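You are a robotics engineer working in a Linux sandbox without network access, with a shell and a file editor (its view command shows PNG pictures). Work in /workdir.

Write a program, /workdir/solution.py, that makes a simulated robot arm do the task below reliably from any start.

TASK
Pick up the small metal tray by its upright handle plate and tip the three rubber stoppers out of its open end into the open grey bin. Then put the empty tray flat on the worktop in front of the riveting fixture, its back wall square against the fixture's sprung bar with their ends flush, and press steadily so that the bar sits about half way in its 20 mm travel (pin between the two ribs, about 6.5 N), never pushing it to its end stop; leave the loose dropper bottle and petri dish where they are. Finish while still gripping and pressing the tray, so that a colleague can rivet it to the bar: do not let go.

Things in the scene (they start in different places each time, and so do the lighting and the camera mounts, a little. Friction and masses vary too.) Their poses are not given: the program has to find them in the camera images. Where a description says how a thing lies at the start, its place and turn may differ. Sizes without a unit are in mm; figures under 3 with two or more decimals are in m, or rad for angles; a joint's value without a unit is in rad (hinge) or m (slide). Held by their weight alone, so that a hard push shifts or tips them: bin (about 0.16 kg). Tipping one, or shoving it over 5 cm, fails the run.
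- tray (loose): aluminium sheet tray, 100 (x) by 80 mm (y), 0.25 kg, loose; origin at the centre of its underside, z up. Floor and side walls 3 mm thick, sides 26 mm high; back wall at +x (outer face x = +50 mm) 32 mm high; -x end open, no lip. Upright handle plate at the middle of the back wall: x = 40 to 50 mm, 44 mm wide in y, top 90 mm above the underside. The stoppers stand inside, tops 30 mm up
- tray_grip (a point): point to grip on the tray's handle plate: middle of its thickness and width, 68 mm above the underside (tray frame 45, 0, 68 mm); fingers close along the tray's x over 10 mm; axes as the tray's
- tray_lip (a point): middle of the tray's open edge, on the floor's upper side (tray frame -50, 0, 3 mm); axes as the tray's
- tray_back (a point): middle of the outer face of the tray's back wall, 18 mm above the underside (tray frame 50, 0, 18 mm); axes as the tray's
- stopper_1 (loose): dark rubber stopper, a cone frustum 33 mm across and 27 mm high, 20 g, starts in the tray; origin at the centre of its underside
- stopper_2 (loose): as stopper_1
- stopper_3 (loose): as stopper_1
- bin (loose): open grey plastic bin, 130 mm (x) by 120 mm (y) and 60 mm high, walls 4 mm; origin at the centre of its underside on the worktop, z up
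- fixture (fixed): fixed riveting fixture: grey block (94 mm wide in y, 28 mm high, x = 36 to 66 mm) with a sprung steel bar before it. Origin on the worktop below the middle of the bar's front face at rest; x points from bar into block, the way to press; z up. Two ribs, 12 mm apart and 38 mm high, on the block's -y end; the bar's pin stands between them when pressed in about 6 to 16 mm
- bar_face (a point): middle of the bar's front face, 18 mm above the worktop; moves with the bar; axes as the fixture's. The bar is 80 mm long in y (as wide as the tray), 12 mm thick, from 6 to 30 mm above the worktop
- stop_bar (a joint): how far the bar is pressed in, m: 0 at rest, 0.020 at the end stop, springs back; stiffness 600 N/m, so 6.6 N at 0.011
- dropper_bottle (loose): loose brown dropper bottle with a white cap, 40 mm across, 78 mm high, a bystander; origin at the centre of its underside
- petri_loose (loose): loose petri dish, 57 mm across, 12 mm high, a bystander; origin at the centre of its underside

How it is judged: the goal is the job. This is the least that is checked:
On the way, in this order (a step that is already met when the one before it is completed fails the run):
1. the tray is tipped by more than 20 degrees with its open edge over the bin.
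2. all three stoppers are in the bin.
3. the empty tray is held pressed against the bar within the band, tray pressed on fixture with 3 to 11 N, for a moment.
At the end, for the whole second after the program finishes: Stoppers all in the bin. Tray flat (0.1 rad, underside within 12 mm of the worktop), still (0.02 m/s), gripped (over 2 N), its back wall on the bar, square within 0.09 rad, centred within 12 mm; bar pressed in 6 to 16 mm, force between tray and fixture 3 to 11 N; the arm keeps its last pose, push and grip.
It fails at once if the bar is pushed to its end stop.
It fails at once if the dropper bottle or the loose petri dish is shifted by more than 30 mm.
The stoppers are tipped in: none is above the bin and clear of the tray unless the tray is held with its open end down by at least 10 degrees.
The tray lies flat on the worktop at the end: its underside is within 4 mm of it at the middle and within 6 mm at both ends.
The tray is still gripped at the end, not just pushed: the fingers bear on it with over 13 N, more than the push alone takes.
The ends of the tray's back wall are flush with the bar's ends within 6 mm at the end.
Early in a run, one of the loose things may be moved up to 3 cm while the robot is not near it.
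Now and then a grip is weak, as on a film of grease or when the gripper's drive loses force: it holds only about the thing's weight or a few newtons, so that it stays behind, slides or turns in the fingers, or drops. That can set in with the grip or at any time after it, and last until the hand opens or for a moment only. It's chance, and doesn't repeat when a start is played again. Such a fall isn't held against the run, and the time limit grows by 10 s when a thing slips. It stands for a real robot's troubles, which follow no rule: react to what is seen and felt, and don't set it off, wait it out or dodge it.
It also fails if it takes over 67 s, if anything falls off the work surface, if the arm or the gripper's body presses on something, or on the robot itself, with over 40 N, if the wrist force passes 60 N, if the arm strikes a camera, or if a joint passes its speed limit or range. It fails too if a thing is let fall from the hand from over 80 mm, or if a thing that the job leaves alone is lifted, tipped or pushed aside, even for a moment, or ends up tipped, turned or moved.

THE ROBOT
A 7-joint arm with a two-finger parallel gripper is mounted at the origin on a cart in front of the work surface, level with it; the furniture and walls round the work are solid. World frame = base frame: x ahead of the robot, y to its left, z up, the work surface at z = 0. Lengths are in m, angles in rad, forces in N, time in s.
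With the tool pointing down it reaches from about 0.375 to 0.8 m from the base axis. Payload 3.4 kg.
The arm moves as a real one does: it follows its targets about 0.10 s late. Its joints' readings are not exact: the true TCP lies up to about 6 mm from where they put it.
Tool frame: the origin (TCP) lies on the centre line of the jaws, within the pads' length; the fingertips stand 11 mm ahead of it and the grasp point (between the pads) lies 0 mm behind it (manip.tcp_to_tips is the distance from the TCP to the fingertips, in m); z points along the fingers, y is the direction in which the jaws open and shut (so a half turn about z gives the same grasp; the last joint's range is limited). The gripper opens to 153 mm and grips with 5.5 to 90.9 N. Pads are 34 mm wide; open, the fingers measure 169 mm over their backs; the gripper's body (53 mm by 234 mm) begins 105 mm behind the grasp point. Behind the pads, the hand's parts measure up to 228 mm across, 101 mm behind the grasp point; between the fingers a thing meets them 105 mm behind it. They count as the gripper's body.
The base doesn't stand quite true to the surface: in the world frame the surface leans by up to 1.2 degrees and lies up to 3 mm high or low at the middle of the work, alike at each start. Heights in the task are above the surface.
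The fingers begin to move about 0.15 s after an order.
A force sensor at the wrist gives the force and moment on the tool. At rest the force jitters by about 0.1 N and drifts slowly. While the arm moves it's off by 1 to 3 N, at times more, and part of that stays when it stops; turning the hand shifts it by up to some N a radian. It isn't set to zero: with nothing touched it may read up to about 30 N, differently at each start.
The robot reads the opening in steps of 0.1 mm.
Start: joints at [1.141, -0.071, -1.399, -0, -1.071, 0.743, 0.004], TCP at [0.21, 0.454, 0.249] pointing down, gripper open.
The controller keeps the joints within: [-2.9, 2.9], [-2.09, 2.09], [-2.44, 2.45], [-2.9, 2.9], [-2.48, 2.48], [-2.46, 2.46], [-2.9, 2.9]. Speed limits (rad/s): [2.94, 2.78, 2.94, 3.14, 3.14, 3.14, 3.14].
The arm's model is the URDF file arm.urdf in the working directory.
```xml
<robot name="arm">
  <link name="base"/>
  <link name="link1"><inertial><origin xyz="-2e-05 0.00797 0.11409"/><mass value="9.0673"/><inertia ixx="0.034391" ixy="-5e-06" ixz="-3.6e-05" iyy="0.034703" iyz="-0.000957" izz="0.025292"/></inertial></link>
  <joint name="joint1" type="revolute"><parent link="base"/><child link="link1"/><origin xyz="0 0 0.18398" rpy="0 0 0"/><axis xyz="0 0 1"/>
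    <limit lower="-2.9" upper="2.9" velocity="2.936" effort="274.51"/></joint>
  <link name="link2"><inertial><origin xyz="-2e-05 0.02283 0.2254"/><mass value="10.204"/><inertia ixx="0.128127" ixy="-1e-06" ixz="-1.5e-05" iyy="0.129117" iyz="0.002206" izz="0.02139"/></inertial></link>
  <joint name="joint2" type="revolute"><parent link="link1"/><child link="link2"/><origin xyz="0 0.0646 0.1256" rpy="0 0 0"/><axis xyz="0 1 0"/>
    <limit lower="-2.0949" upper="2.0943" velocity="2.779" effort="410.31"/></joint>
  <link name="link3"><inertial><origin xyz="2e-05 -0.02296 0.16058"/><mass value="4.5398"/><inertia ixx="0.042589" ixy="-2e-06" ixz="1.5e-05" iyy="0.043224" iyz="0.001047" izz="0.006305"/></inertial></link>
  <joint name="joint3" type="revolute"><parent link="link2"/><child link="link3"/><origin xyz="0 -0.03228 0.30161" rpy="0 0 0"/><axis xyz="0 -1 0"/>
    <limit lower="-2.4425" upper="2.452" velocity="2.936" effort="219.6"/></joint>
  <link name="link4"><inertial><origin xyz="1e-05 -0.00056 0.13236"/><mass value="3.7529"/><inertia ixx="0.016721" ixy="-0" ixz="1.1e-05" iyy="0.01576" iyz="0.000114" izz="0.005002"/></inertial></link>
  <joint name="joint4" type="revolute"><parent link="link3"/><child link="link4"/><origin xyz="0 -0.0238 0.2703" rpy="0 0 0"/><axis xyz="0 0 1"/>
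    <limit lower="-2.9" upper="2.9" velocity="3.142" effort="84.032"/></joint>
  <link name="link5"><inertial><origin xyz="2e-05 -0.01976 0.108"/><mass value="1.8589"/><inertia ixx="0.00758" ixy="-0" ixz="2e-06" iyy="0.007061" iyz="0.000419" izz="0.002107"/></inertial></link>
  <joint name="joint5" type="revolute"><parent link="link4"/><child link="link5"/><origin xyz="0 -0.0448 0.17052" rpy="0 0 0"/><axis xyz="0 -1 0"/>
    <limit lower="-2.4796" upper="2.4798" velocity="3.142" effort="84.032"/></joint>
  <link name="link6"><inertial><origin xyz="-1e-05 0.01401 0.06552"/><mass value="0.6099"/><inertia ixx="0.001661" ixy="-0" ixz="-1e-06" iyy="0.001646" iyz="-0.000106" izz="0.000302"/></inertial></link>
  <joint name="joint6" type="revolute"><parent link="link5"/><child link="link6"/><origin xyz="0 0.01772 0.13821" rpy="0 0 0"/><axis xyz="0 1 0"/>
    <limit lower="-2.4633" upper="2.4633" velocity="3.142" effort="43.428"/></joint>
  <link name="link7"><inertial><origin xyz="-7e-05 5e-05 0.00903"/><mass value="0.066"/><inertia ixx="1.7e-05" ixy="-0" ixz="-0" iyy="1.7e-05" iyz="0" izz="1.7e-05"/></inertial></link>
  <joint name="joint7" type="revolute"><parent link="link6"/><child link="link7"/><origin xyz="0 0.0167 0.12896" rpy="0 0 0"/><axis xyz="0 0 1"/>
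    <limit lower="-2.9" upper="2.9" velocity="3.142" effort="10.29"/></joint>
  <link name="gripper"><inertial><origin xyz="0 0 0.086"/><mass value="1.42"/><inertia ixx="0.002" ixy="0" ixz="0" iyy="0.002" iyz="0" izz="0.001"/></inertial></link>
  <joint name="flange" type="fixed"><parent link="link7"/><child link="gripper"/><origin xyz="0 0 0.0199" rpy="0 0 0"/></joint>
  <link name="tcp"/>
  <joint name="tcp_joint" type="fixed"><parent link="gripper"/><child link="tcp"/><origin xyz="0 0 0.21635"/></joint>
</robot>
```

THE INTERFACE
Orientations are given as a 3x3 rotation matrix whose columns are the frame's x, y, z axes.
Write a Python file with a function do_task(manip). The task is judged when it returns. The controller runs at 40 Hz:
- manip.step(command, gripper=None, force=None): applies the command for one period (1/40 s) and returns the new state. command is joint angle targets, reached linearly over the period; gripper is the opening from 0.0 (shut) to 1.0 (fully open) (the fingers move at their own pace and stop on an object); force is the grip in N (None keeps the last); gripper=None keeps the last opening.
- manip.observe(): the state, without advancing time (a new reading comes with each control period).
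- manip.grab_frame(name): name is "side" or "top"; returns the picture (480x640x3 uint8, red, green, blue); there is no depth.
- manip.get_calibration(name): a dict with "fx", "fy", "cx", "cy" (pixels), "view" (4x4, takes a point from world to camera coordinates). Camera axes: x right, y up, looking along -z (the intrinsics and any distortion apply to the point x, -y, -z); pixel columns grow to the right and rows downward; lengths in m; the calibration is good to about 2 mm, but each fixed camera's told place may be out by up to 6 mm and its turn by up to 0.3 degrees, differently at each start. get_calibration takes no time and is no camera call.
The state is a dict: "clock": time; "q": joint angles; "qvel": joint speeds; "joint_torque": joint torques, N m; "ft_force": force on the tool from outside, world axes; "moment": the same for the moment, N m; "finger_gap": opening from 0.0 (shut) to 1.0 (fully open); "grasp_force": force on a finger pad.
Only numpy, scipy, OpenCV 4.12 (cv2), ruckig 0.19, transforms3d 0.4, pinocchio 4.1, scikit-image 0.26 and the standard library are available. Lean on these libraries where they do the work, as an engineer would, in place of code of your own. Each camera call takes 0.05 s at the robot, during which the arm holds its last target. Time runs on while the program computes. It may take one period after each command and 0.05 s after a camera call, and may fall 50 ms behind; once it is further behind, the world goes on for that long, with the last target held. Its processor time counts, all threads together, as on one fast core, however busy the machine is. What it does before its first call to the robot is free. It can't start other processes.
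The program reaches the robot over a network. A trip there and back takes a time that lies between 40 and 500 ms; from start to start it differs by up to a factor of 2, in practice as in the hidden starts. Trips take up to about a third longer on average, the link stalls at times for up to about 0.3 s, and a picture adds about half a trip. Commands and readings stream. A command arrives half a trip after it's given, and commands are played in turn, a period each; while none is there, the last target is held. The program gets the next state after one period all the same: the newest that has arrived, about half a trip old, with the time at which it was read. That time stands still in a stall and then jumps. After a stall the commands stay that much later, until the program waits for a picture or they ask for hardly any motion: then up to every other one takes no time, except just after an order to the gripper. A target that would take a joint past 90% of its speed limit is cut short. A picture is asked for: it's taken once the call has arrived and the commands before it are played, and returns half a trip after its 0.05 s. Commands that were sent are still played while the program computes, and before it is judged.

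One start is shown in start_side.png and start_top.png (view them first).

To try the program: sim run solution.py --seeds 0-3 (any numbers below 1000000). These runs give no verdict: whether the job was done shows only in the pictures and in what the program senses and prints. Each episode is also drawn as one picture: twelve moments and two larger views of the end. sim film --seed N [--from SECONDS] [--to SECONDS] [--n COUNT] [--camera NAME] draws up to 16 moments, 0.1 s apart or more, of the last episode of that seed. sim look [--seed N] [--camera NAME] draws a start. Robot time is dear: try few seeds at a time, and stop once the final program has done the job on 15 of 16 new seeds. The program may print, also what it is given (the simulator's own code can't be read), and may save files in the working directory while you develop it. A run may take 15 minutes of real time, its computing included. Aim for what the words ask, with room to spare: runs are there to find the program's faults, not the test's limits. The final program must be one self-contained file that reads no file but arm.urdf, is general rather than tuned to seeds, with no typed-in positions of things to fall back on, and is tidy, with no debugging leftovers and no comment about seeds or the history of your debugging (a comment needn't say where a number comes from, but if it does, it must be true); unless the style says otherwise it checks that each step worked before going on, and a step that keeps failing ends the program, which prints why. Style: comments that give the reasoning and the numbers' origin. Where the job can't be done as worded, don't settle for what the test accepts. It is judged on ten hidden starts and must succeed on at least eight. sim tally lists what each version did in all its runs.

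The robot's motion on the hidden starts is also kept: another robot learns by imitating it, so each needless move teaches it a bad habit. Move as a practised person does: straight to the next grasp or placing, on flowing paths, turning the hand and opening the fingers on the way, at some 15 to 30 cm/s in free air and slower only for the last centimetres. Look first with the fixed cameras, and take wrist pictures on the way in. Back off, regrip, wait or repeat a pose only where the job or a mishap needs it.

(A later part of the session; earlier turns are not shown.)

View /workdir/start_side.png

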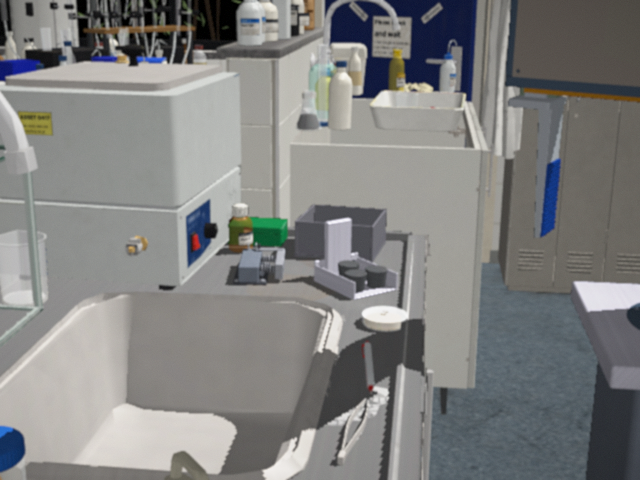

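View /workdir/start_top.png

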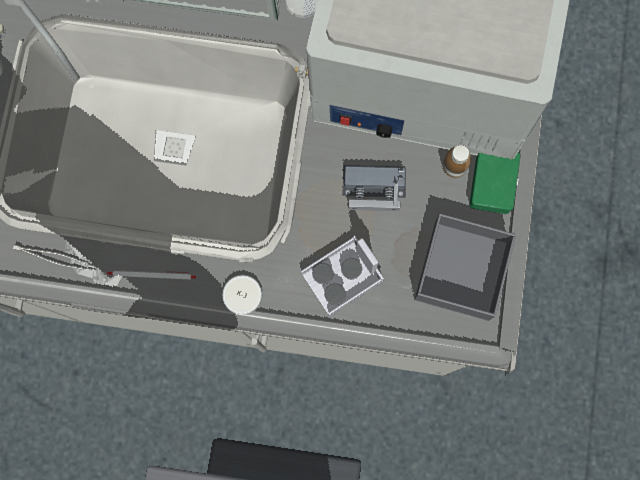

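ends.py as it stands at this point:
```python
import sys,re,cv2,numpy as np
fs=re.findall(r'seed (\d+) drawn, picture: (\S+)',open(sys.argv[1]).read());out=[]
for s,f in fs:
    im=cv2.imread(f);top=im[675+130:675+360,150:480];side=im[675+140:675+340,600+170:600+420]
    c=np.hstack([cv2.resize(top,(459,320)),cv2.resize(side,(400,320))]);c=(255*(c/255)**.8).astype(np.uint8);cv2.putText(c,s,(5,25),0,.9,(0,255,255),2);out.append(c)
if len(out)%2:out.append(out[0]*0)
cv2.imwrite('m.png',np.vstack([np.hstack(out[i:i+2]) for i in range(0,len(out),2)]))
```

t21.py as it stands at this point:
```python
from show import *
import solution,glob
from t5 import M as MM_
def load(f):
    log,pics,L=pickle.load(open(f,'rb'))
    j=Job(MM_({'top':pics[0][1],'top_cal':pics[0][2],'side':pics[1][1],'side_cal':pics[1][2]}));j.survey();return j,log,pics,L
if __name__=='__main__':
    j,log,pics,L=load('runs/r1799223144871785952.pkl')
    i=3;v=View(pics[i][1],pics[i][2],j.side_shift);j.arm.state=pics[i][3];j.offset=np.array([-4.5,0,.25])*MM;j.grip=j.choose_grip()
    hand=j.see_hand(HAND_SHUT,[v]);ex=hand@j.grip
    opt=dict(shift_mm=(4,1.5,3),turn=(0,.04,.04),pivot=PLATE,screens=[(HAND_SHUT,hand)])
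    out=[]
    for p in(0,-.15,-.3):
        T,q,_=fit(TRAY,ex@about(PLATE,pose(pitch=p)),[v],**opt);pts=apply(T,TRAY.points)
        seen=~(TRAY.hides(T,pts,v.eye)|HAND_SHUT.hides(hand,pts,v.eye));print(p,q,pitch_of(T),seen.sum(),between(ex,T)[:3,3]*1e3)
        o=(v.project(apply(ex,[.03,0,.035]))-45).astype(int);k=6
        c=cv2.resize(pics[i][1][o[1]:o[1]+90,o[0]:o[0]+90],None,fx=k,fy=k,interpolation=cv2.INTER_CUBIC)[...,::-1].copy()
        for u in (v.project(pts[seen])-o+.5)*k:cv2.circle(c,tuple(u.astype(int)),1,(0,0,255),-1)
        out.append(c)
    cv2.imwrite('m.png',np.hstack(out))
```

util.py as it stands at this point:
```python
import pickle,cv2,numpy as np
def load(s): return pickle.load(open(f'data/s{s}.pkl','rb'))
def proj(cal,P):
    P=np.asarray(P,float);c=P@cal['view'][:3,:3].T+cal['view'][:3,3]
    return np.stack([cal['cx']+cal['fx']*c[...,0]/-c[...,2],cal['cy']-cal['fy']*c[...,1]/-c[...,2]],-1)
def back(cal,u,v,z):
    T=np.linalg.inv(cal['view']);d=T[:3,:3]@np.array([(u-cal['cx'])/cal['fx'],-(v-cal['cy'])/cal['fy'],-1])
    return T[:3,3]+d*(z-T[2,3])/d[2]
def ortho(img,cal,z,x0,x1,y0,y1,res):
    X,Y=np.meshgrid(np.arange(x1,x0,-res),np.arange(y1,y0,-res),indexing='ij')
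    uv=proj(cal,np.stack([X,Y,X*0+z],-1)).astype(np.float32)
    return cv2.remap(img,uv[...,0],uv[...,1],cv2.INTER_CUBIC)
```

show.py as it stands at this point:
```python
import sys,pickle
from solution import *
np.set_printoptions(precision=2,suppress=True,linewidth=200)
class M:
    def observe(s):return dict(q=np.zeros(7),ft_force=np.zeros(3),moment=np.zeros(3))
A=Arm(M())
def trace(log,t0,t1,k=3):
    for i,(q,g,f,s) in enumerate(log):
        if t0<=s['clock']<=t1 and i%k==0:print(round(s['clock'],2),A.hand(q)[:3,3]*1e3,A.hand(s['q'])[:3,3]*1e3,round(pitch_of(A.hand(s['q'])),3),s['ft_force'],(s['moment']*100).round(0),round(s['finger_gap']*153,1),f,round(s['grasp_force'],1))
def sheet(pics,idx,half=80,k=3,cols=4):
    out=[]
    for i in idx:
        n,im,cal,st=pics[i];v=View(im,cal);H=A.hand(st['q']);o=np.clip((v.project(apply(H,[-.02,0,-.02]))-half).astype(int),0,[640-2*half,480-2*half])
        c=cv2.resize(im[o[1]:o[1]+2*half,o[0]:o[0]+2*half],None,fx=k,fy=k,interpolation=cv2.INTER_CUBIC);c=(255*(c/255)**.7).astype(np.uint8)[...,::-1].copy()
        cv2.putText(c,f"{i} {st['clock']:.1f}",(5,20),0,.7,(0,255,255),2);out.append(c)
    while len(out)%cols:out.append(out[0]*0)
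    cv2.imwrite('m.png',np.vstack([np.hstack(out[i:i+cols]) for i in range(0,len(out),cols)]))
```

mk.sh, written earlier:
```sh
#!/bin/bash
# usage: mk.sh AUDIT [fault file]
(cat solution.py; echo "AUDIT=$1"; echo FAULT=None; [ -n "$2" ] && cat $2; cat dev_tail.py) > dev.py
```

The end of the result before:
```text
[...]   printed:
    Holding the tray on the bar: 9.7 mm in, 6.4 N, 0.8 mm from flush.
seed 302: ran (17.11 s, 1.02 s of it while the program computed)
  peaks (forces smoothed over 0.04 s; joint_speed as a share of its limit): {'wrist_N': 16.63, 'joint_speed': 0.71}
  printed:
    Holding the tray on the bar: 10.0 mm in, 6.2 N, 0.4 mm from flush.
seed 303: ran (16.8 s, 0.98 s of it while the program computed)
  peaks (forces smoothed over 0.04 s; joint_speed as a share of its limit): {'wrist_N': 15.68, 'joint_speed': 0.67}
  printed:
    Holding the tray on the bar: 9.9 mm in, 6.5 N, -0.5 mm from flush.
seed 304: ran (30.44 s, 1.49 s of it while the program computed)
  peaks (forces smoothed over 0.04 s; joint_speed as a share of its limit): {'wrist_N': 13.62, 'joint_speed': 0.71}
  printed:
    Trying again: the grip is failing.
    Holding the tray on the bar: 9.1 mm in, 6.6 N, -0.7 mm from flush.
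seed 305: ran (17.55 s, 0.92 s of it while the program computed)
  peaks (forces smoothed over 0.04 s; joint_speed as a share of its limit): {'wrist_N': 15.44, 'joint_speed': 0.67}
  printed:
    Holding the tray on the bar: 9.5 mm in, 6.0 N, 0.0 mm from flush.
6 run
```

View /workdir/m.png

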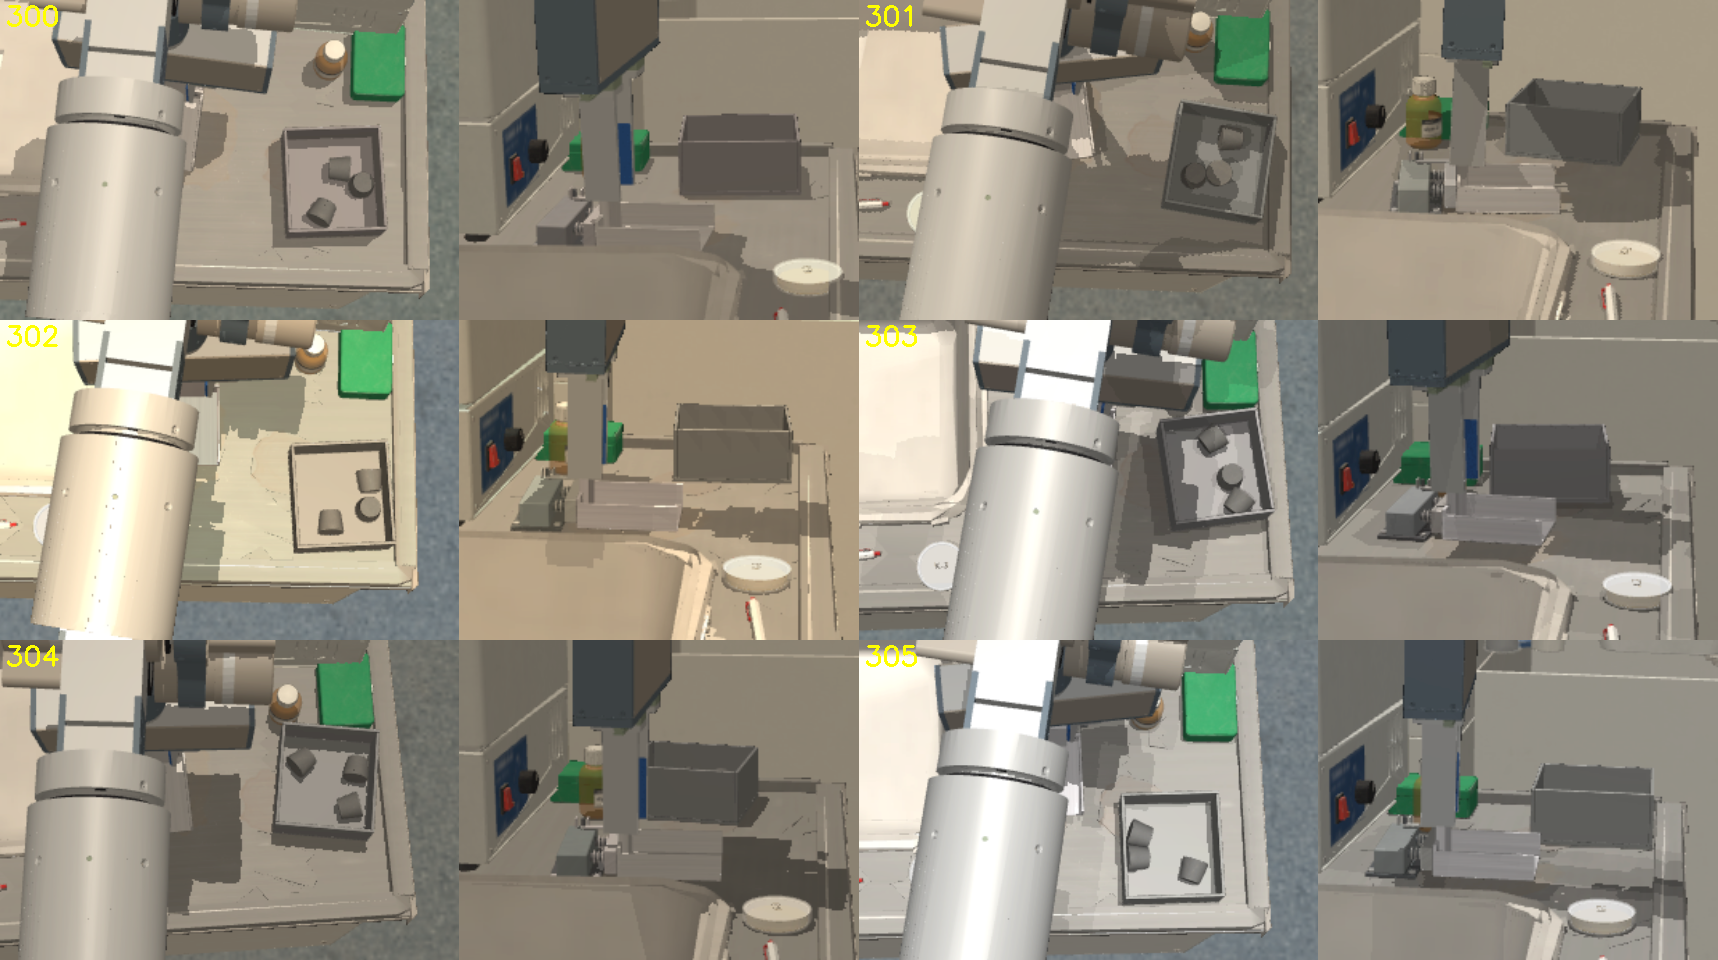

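```bash
cd /workdir && sim film --seed 304 --from 4 --to 28 --n 16 --camera side; sim run solution.py --seeds 306-310 | tee o2.txt | grep -v drawn; python ends.py o2.txt; ls -t pics | head -8
```

View /workdir/m.png

```text
picture: /workdir/pics/part_2_304.png
seed 306: ran (17.75 s, 0.92 s of it while the program computed)
  peaks (forces smoothed over 0.04 s; joint_speed as a share of its limit): {'wrist_N': 15.88, 'joint_speed': 0.69}
  printed:
    Holding the tray on the bar: 8.4 mm in, 6.8 N, 0.1 mm from flush.
seed 307: ran (15.86 s, 0.95 s of it while the program computed)
  peaks (forces smoothed over 0.04 s; joint_speed as a share of its limit): {'wrist_N': 15.61, 'joint_speed': 0.7}
  printed:
    Holding the tray on the bar: 9.3 mm in, 6.8 N, 1.4 mm from flush.
seed 308: ran (15.73 s, 0.97 s of it while the program computed)
  peaks (forces smoothed over 0.04 s; joint_speed as a share of its limit): {'wrist_N': 16.47, 'joint_speed': 0.68}
  printed:
    Holding the tray on the bar: 9.4 mm in, 6.1 N, 2.3 mm from flush.
seed 309: ran (17.06 s, 0.97 s of it while the program computed)
  peaks (forces smoothed over 0.04 s; joint_speed as a share of its limit): {'wrist_N': 16.87, 'joint_speed': 0.71}
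  printed:
    Holding the tray on the bar: 9.5 mm in, 6.1 N, -0.2 mm from flush.
seed 310: ran (16.58 s, 0.92 s of it while the program computed)
  peaks (forces smoothed over 0.04 s; joint_speed as a share of its limit): {'wrist_N': 7.49, 'joint_speed': 0.7}
  printed:
    Holding the tray on the bar: 9.4 mm in, 6.0 N, -0.3 mm from flush.
5 run
film_68_310.png
film_68_309.png
film_68_308.png
film_68_307.png
film_68_306.png
part_2_304.png
film_63_305.png
film_63_304.png
```

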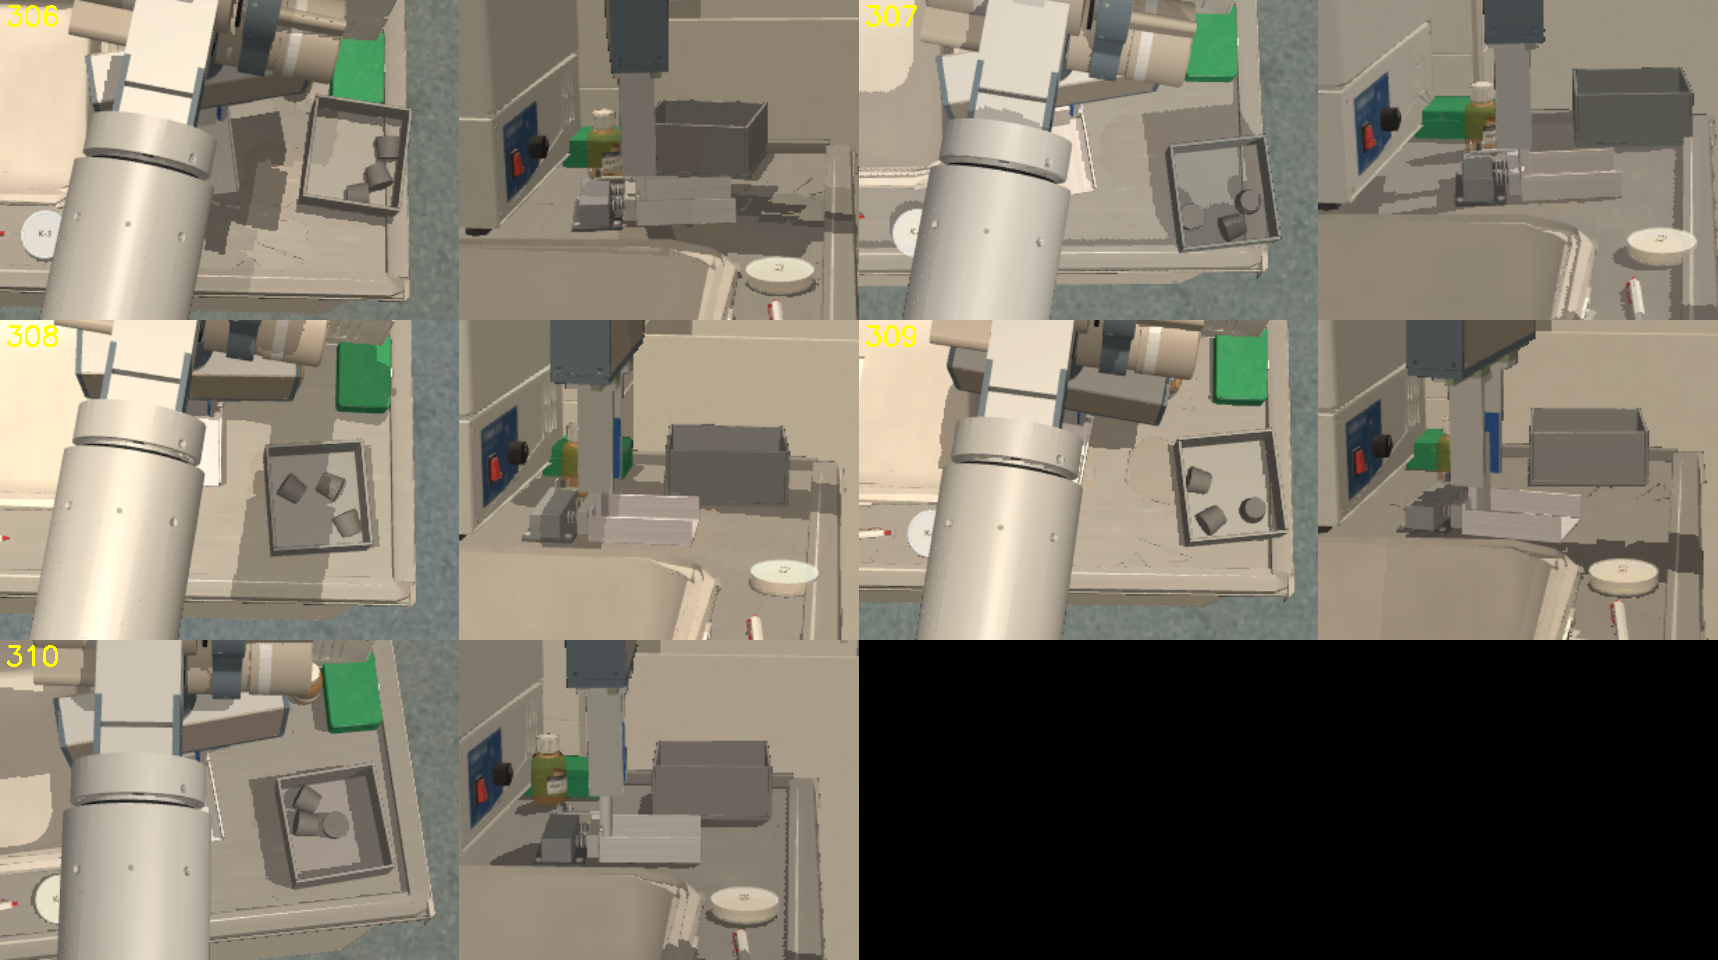

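View /workdir/pics/part_2_304.png

```bash
cd /workdir && sim run solution.py --seeds 311-315 | tee o3.txt | grep -v drawn; python ends.py o3.txt; sim tally | tail -4
```

View /workdir/m.png

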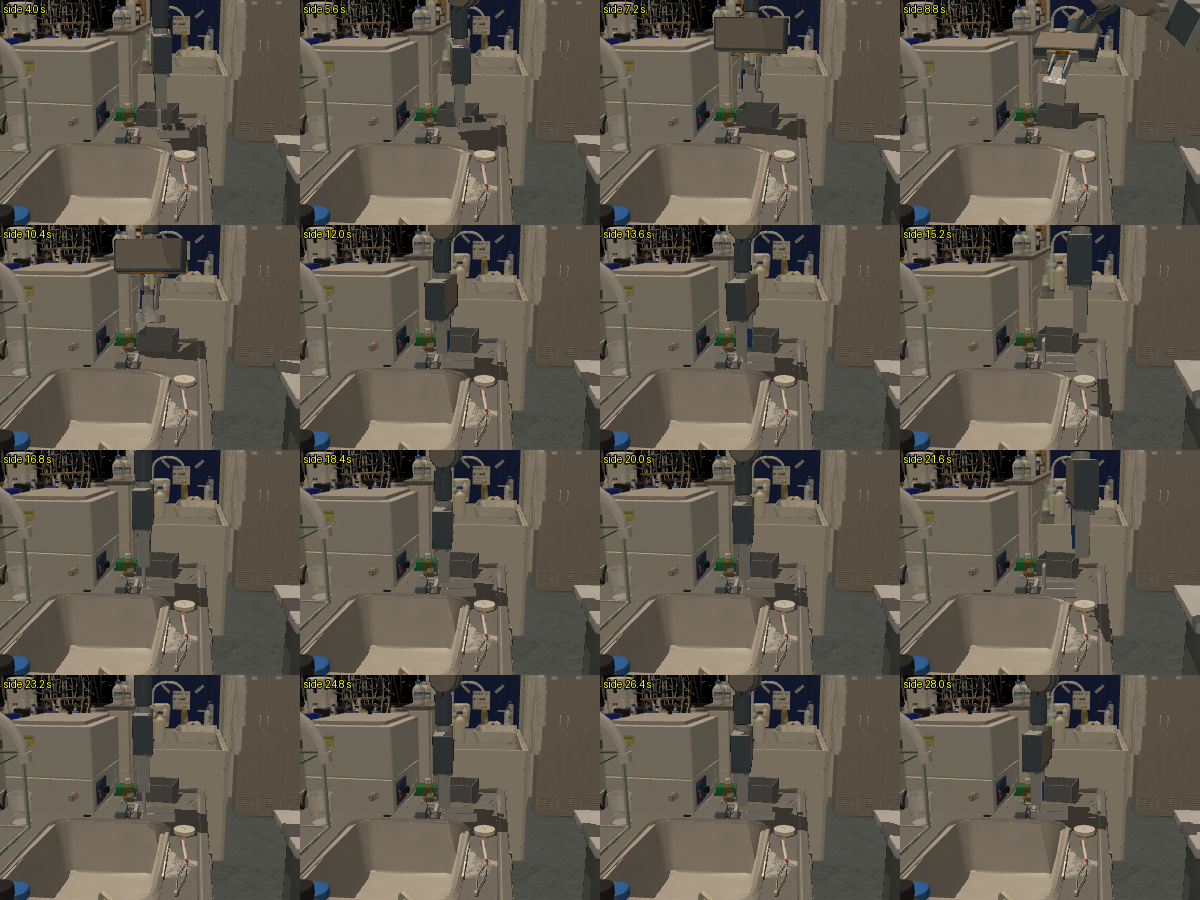

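```text
seed 311: ran (16.15 s, 0.95 s of it while the program computed)
  peaks (forces smoothed over 0.04 s; joint_speed as a share of its limit): {'wrist_N': 13.81, 'joint_speed': 0.67}
  printed:
    Holding the tray on the bar: 9.6 mm in, 6.7 N, -0.2 mm from flush.
seed 312: ran (16.91 s, 0.97 s of it while the program computed)
  peaks (forces smoothed over 0.04 s; joint_speed as a share of its limit): {'wrist_N': 14.87, 'joint_speed': 0.74}
  printed:
    Holding the tray on the bar: 9.4 mm in, 6.7 N, -0.5 mm from flush.
seed 313: ran (16.62 s, 0.94 s of it while the program computed)
  peaks (forces smoothed over 0.04 s; joint_speed as a share of its limit): {'wrist_N': 14.96, 'joint_speed': 0.72}
  printed:
    Holding the tray on the bar: 9.6 mm in, 6.2 N, -0.3 mm from flush.
seed 314: ran (17.22 s, 0.99 s of it while the program computed)
  peaks (forces smoothed over 0.04 s; joint_speed as a share of its limit): {'wrist_N': 13.52, 'joint_speed': 0.69}
  printed:
    Holding the tray on the bar: 9.4 mm in, 6.2 N, -0.4 mm from flush.
seed 315: ran (16.27 s, 0.92 s of it while the program computed)
  peaks (forces smoothed over 0.04 s; joint_speed as a share of its limit): {'wrist_N': 6.7, 'joint_speed': 0.64}
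  printed:
    Holding the tray on the bar: 10.1 mm in, 6.6 N, -0.2 mm from flush.
5 run
version 11, dev.py: 4 runs, on seeds 1-4; peak wrist force 22 N, highest fall 126 mm, largest shift of a thing to be left alone 0 mm
version 12, solution.py: 10 runs, on seeds 200-209; peak wrist force 21 N, highest fall 72 mm, largest shift of a thing to be left alone 0 mm
version 13, dev.py: 1 runs, on seeds 209; peak wrist force 13 N, highest fall 0 mm, largest shift of a thing to be left alone 0 mm
version 14, solution.py as it stands: 18 runs, on seeds 28,209,300-315; peak wrist force 17 N, highest fall 92 mm, largest shift of a thing to be left alone 0 mm
```

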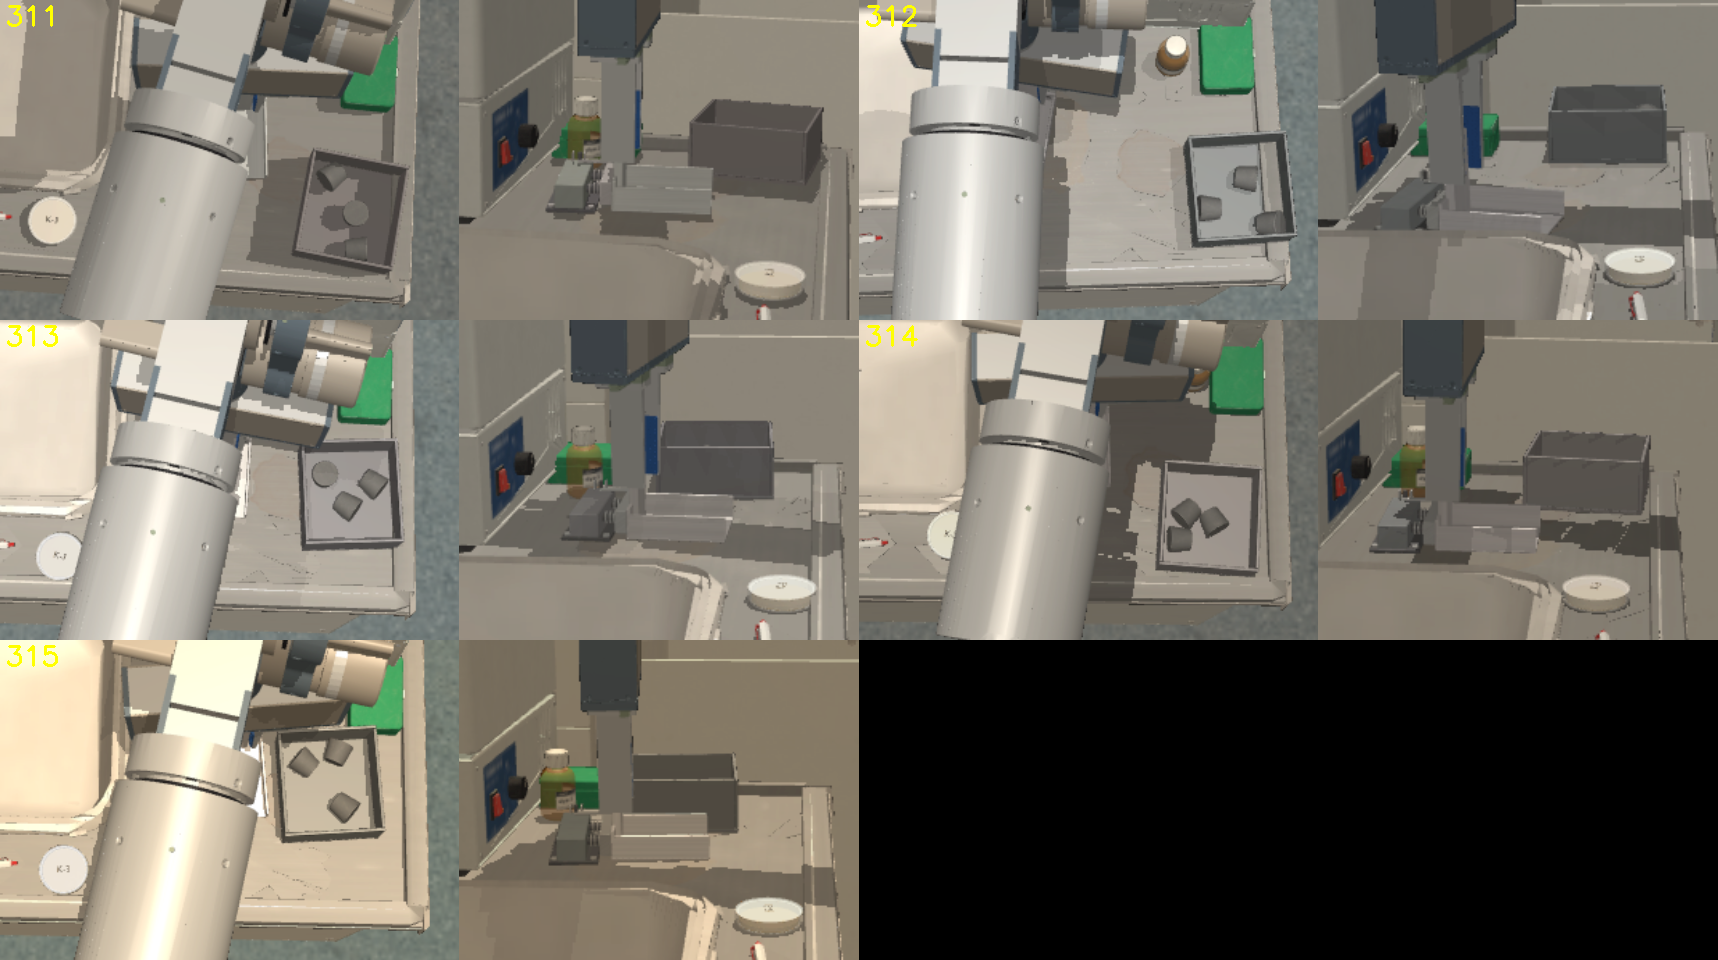

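```bash
cd /workdir && sim film --seed 304 --from 7.6 --to 9.1 --n 16 --camera side; sim film --seed 304 --from 8.5 --to 22 --n 16 --camera top; sim --help; sim tally --help; sim film --help
```

```text
picture: /workdir/pics/part_3_304.png
picture: /workdir/pics/part_4_304.png
usage: sim [-h] {run,look,film,tally} ...

positional arguments:
  {run,look,film,tally}

options:
  -h, --help            show this help message and exit
usage: sim tally [-h] [program]

positional arguments:
  program

options:
  -h, --help  show this help message and exit
usage: sim film [-h] [--seed SEED] [--from START] [--to STOP] [--n N]
                [--camera CAMERA]

options:
  -h, --help       show this help message and exit
  --seed SEED
  --from START
  --to STOP
  --n N
  --camera CAMERA
```

View /workdir/pics/part_3_304.png

View /workdir/pics/part_4_304.png

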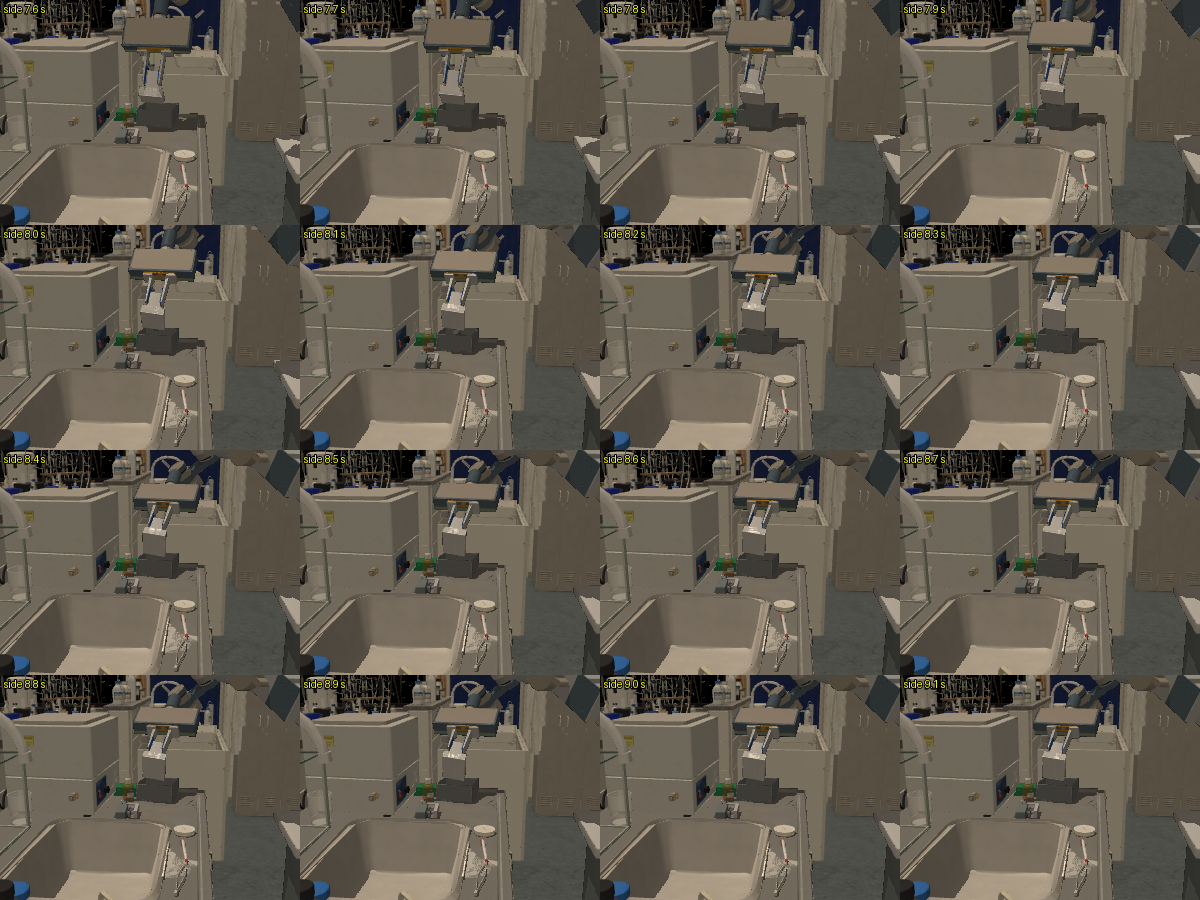

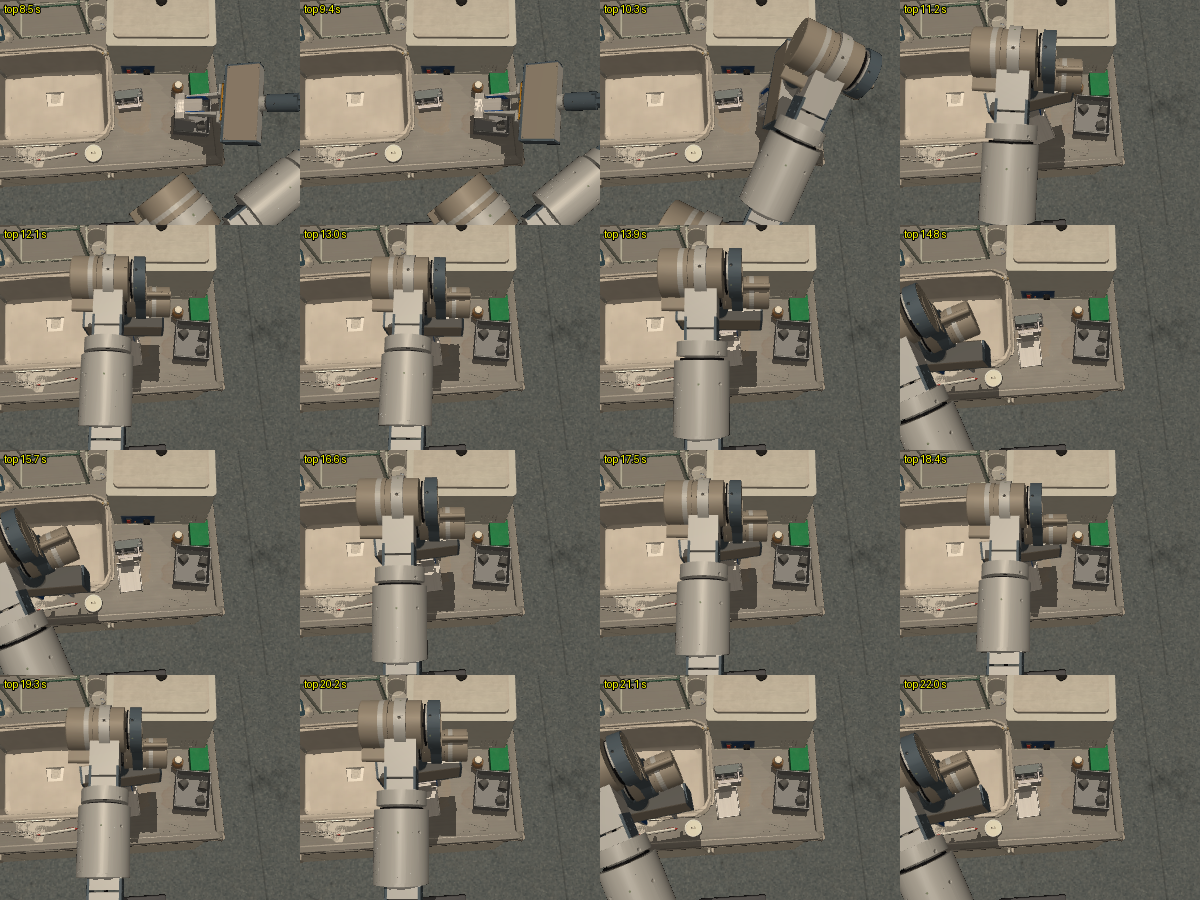

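```bash
cd /workdir && LIMIT=26 ./mk.sh 1; sim run dev.py --seeds 304; sim tally | tail -2
```

View /workdir/pics/film_63_304.png

```text
seed 304: ran (21.05 s, 1.18 s of it while the program computed)
  peaks (forces smoothed over 0.04 s; joint_speed as a share of its limit): {'wrist_N': 14.07, 'joint_speed': 0.71}
  printed:
     0.26 survey 0.601 [ 0.479 -0.118] 0.13 [ 0.516 -0.273] [ 0.584 -0.046] 0.059
     0.26 stoppers 3 0 [] [0.89, 0.86, 0.85, 0.69, 0.67]
     3.69 hand 0.533 [-2.169 -0.     4.658] [-2.169 -0.     4.658]
     3.69 moved? 0.54 0.532 [0.596 2.281]
     3.69 bin 0.515 [ 0.542 -0.262] -0.137
     5.83 hand 0.512 [ 1.036  0.    -5.482] [-1.133  0.    -0.824]
     5.83 held 0.485 0.326 [-0.03  -0.965  1.981] 0.031 0.028 yaw 0.054
     8.93 hand 0.51 [ 0.233  3.284 -8.486] [-1.936  3.284 -3.827]
     8.93 held 0.615 0.4 [1.545 0.668 4.54 ] -0.003 -1.043 yaw 0.138
     8.93 bin 0.533 [ 0.541 -0.261] -0.152
     8.93 stray? 0.796 [ 0.569 -0.344] True -0.005
    12.84 touch 0.187 1.803
    13.14 hand 0.537 [-0.631  0.    -7.753] [-2.801 -0.    -3.094]
    13.14 held 0.458 0.339 [-3.08   1.473  4.845] 0.021 0.021 yaw 0.003
    13.14 sideways [(0.19, -12.4), (0.53, -0.1), (0.6, 0.8), (0.77, 7.0), (0.75, 7.0)] 1.289
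    13.14 dark 0.0 depth -0.014
    14.78 pushed 1.525 -0.011 1.765 11.512
    15.08 hand 0.513 [-1.445 -0.    -6.938] [-4.246  8.267 -2.279]
    15.08 held 0.454 0.341 [0.429 2.151 4.362] 0.001 0.004 yaw 0.002
    15.08 sideways [(0.78, -1.2), (0.76, -1.5), (0.75, -0.9), (0.71, -1.3), (0.54, 4.4)] 2.169
    15.35 press 9.09 9.78 [ 6.471  2.375 -0.02 ] 0.004
    Holding the tray on the bar: 9.1 mm in, 6.5 N, 0.5 mm from flush.
    15.35 finished True
    16.24 hand 0.515 [-0.054  0.    -6.885] [-4.299  9.231 -2.226]
    16.24 held 0.442 0.352 [0.65  1.291 5.3  ] 0.006 0.01 yaw 0.001
    16.24 sideways [(0.73, -2.0), (0.73, -1.9), (0.73, -2.3), (0.69, -2.7), (0.57, 3.7)] 1.322
    16.24 after [ 6.512  2.366 -0.019] 9.339 0.01
    19.66 AUDIT depth,lateral,yaw 9.727 0.692 -0.34 0.623 in bin 0
    runs/r1799223859043884568.pkl
seed 304 drawn, picture: /workdir/pics/film_74_304.png
1 run
version 14, solution.py as it stands: 18 runs, on seeds 28,209,300-315; peak wrist force 17 N, highest fall 92 mm, largest shift of a thing to be left alone 0 mm
version 15, dev.py: 1 runs, on seeds 304; peak wrist force 14 N, highest fall 34 mm, largest shift of a thing to be left alone 0 mm
```

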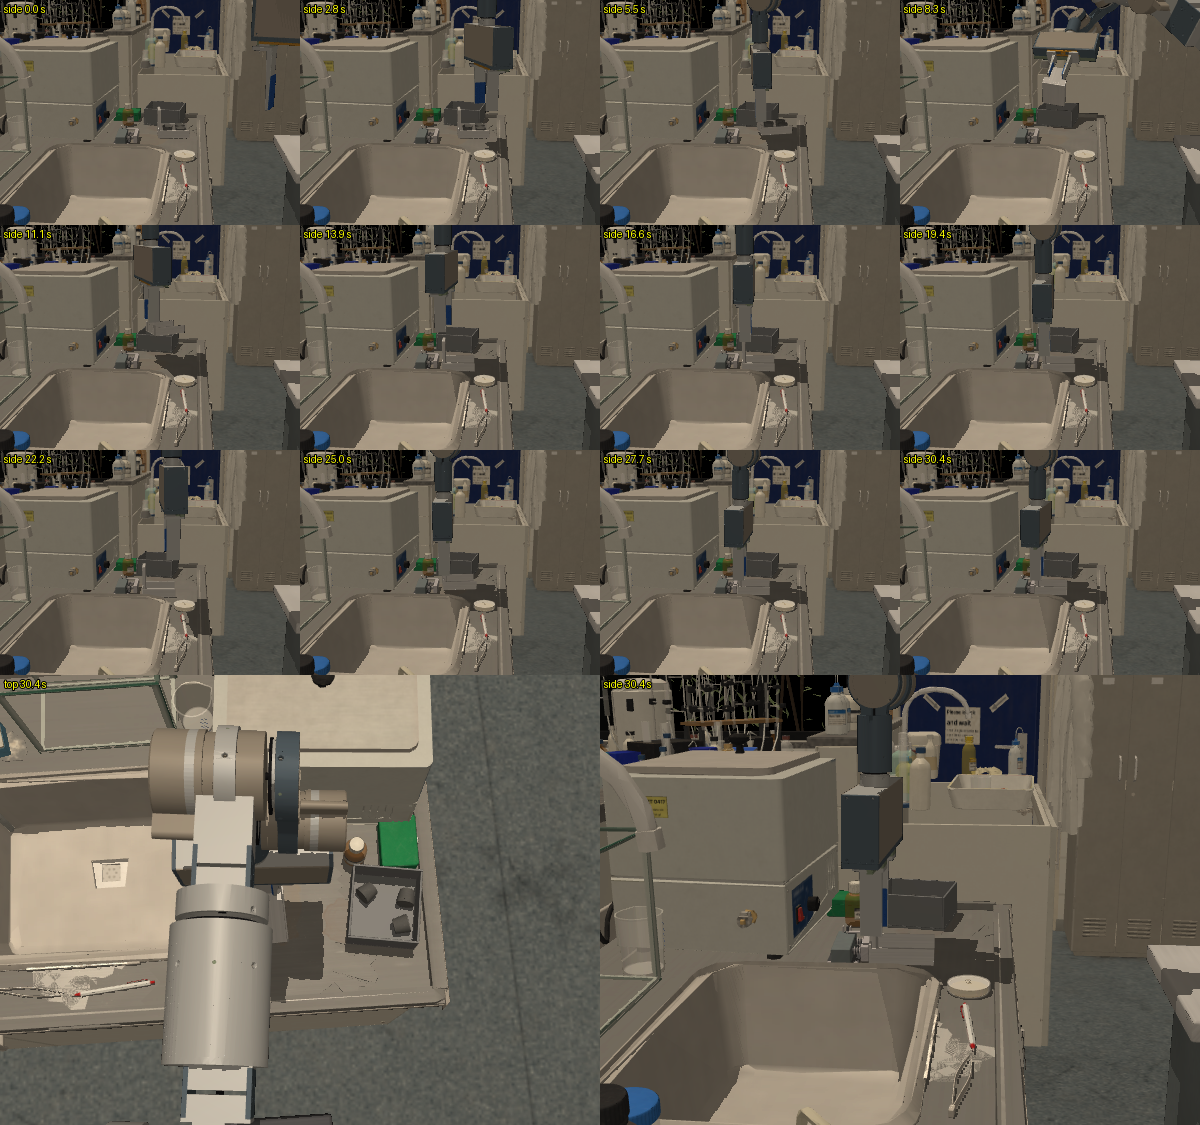

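```bash
cd /workdir && cat > t28.py <<'E'
from t21 import *
for f in sorted(glob.glob('runs/*.pkl')):
    j,log,pics,L=load(f);b0=j.bin.copy();r=[]
    for i,p in enumerate(pics[1:8]):
        if p[0]!='side' or p[3]['clock']>14:continue
        v=View(p[1],p[2],j.side_shift+j.bin_shift);H=A.hand(p[3]['q'])
        j.bin=b0;sc=[(HAND_SHUT,H)]+([(TRAY,H@np.linalg.inv(pose(.045,0,.06)))] if p[3]['finger_gap']<.35 else [(TRAY,j.tray)])
        j.find_bin_again([v],sc);r.append(f"{p[3]['clock']:4.1f}s {(j.bin-b0)[0,3]*1e3:4.0f},{(j.bin-b0)[1,3]*1e3:4.0f} |")
    print(f[-10:],f'{np.degrees(wrap(2*yaw_of(b0))/2):4.0f}',*r)
from util import load as uload
import re
print([int(np.degrees(wrap(4*yaw_of((lambda j:(j.survey(),j.bin)[1])(Job(MM_(uload(int(re.findall(r'\d+',f)[0]))))))))/4) for f in glob.glob('data/s*.pkl')])
E
OMP_NUM_THREADS=1 python t28.py; python -c "import mujoco" 2>&1 | tail -1
```

```text
924243.pkl   -8  0.4s   -0,   0 |  4.2s   -0,   0 |  6.2s  -27, -11 | 10.2s  -28, -12 |
470208.pkl   -6  0.3s   -0,  -0 |  3.9s   18,  -7 |  6.1s   18,  -9 |  8.9s   18,  -8 | 13.0s   18, -20 |
296968.pkl    6  0.2s   -0,   0 |  3.8s  -10,  -8 |  5.8s  -14,  -7 |  8.8s  -14,  -8 | 13.3s  -14, -10 |
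861366.pkl   -6  0.2s    0,  -1 |  3.6s   18,  -7 |  5.9s   18,  -9 |  8.6s   18, -18 | 12.6s   18, -17 |
853951.pkl    6  0.2s   -0,   0 |  3.7s  -12,  -8 |  5.8s  -15,  -8 |  8.7s  -14,  -8 | 13.2s  -14, -10 |
321058.pkl    7  0.3s   -0,  -0 |  3.5s   20,  -4 |  5.7s   19,   5 |  8.4s   18,   8 | 12.5s   18,  10 |
987682.pkl   -7  0.2s   -0,   1 |  3.3s  -14,   7 |  5.4s  -14,   8 |  8.2s  -14,   1 | 12.3s  -14,   9 |
835784.pkl   -9  0.2s   -0,  -0 |  3.3s   -7, -28 |  7.7s   -7, -29 |  9.5s   -7, -28 | 11.6s   -7, -30 |
362648.pkl   -9  0.2s   -0,  -0 |  3.3s   -7, -29 |  5.4s   -7, -29 |  8.4s   -7, -29 |
091189.pkl    5  0.2s    0,  -4 |  3.4s    0,  -4 |  5.5s   -1,   4 |  9.3s   17, -19 | 13.4s   16, -18 |
105586.pkl    8  0.2s   -1,  -0 |  3.2s   -6,   2 |  5.3s  -19,  12 |  8.2s  -19,  15 |
335480.pkl    5  0.2s    0,  -4 |  3.4s    0,  -4 |  5.5s   -1,   3 |  9.4s   15, -19 | 13.6s   16, -18 |
701049.pkl   -7  0.3s    0,  -1 |  3.6s   17,  11 |  5.8s   17,  11 |  9.2s   17,  12 | 11.1s   18,  10 | 13.3s   17,  11 |
862199.pkl   -7  0.3s    0,  -0 |  3.6s   -9, -29 |  5.8s   -9, -28 |  8.6s   -9, -26 |
519197.pkl   -8  0.3s   -1,  -1 |  3.5s   22,  -8 |  5.7s   22, -19 |  9.8s   23, -10 | 11.8s   23,  -9 | 14.0s   23, -12 |
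217781.pkl   -8  0.2s    0,   1 |  3.5s   15,  13 |  5.5s   15,  14 | 10.9s   15,  10 |
554552.pkl   -3  0.3s    0,   0 |  3.6s   21, -11 |  5.8s   21,  -9 |  8.8s   22, -10 | 12.4s   22, -17 |
889197.pkl   -6  0.2s    0,  -1 |  3.4s   17,  -8 |  5.7s   18,  -9 |  8.4s   17, -16 |
785952.pkl    3  0.3s   -1,  -1 |  3.5s   -1,  -1 |  5.7s  -17,  12 |  9.0s  -15,  13 | 11.0s  -14,  11 | 13.1s  -17,  12 |
884568.pkl   -8  0.3s    1,  -3 |  3.7s   26,  10 |  5.8s   26,   4 |  8.8s   27,  10 | 13.0s   27,  10 |
[-5, -7, -6, -2, 5, -2, -7, -6, 5, 7, -2, -8, 8, -6, -3, -7, -6, 5, 3, -5, -7, 7, -2, -8]
```

```bash
cd /workdir && python -c "import mujoco;print(mujoco.__version__)"; cat > t29.py <<'E'
from show import *
import glob
log,pics,L=pickle.load(open('runs/r1799223859043884568.pkl','rb'))
out=[]
for f,i,c in(('runs/r1799223859043884568.pkl',1,(.47,-.12,.02)),('runs/r1799223859043884568.pkl',4,(.55,-.27,.06)),('runs/r1799223859043884568.pkl',5,(.55,-.28,.03))):
    p=pickle.load(open(f,'rb'))[1][i];v=View(p[1],p[2]);o=(v.project(np.array(c))-65).astype(int)
    im=cv2.resize(p[1][o[1]:o[1]+130,o[0]:o[0]+130],None,fx=4,fy=4,interpolation=cv2.INTER_CUBIC)[...,::-1].copy();im=(255*(im/255)**.7).astype(np.uint8)
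    if p[0]=='top':cv2.circle(im,tuple(((v.project(np.array([.569,-.344,.025]))-o+.5)*4).astype(int)),4,(0,0,255),-1)
    out.append(im)
cv2.imwrite('m.png',np.hstack(out))
for q,g,f,s in log:
    if 6.6<s['clock']<9:print(round(s['clock'],2),round(np.degrees(pitch_of(A.hand(s['q'])))),(apply(A.hand(s['q']),[-.095,0,-.06])*1e3).round(0),end=' | ') if int(s['clock']*40)%4==0 else 0
E
python t29.py
```

View /workdir/m.png

```text
3.10.0
6.61 -1 [ 448. -153.   99.] | 6.71 0 [ 460. -174.   99.] | 6.81 0 [ 475. -195.   97.] | 6.91 0 [ 494. -214.   97.] | 7.01 0 [ 516. -229.   97.] | 7.11 -1 [ 536. -238.   96.] | 7.21 -4 [ 546. -240.   93.] | 7.31 -8 [ 548. -242.   89.] | 7.41 -13 [ 547. -244.   84.] | 7.51 -18 [ 547. -246.   80.] | 7.61 -23 [ 547. -246.   75.] | 7.71 -28 [ 546. -246.   70.] | 7.81 -33 [ 546. -246.   67.] | 7.91 -38 [ 546. -246.   67.] | 8.01 -42 [ 547. -247.   67.] | 8.11 -47 [ 547. -247.   67.] | 8.21 -52 [ 547. -247.   66.] | 8.31 -56 [ 547. -247.   65.] | 8.41 -59 [ 546. -248.   63.] | 8.51 -60 [ 546. -247.   63.] | 8.61 -60 [ 546. -246.   65.] |
```

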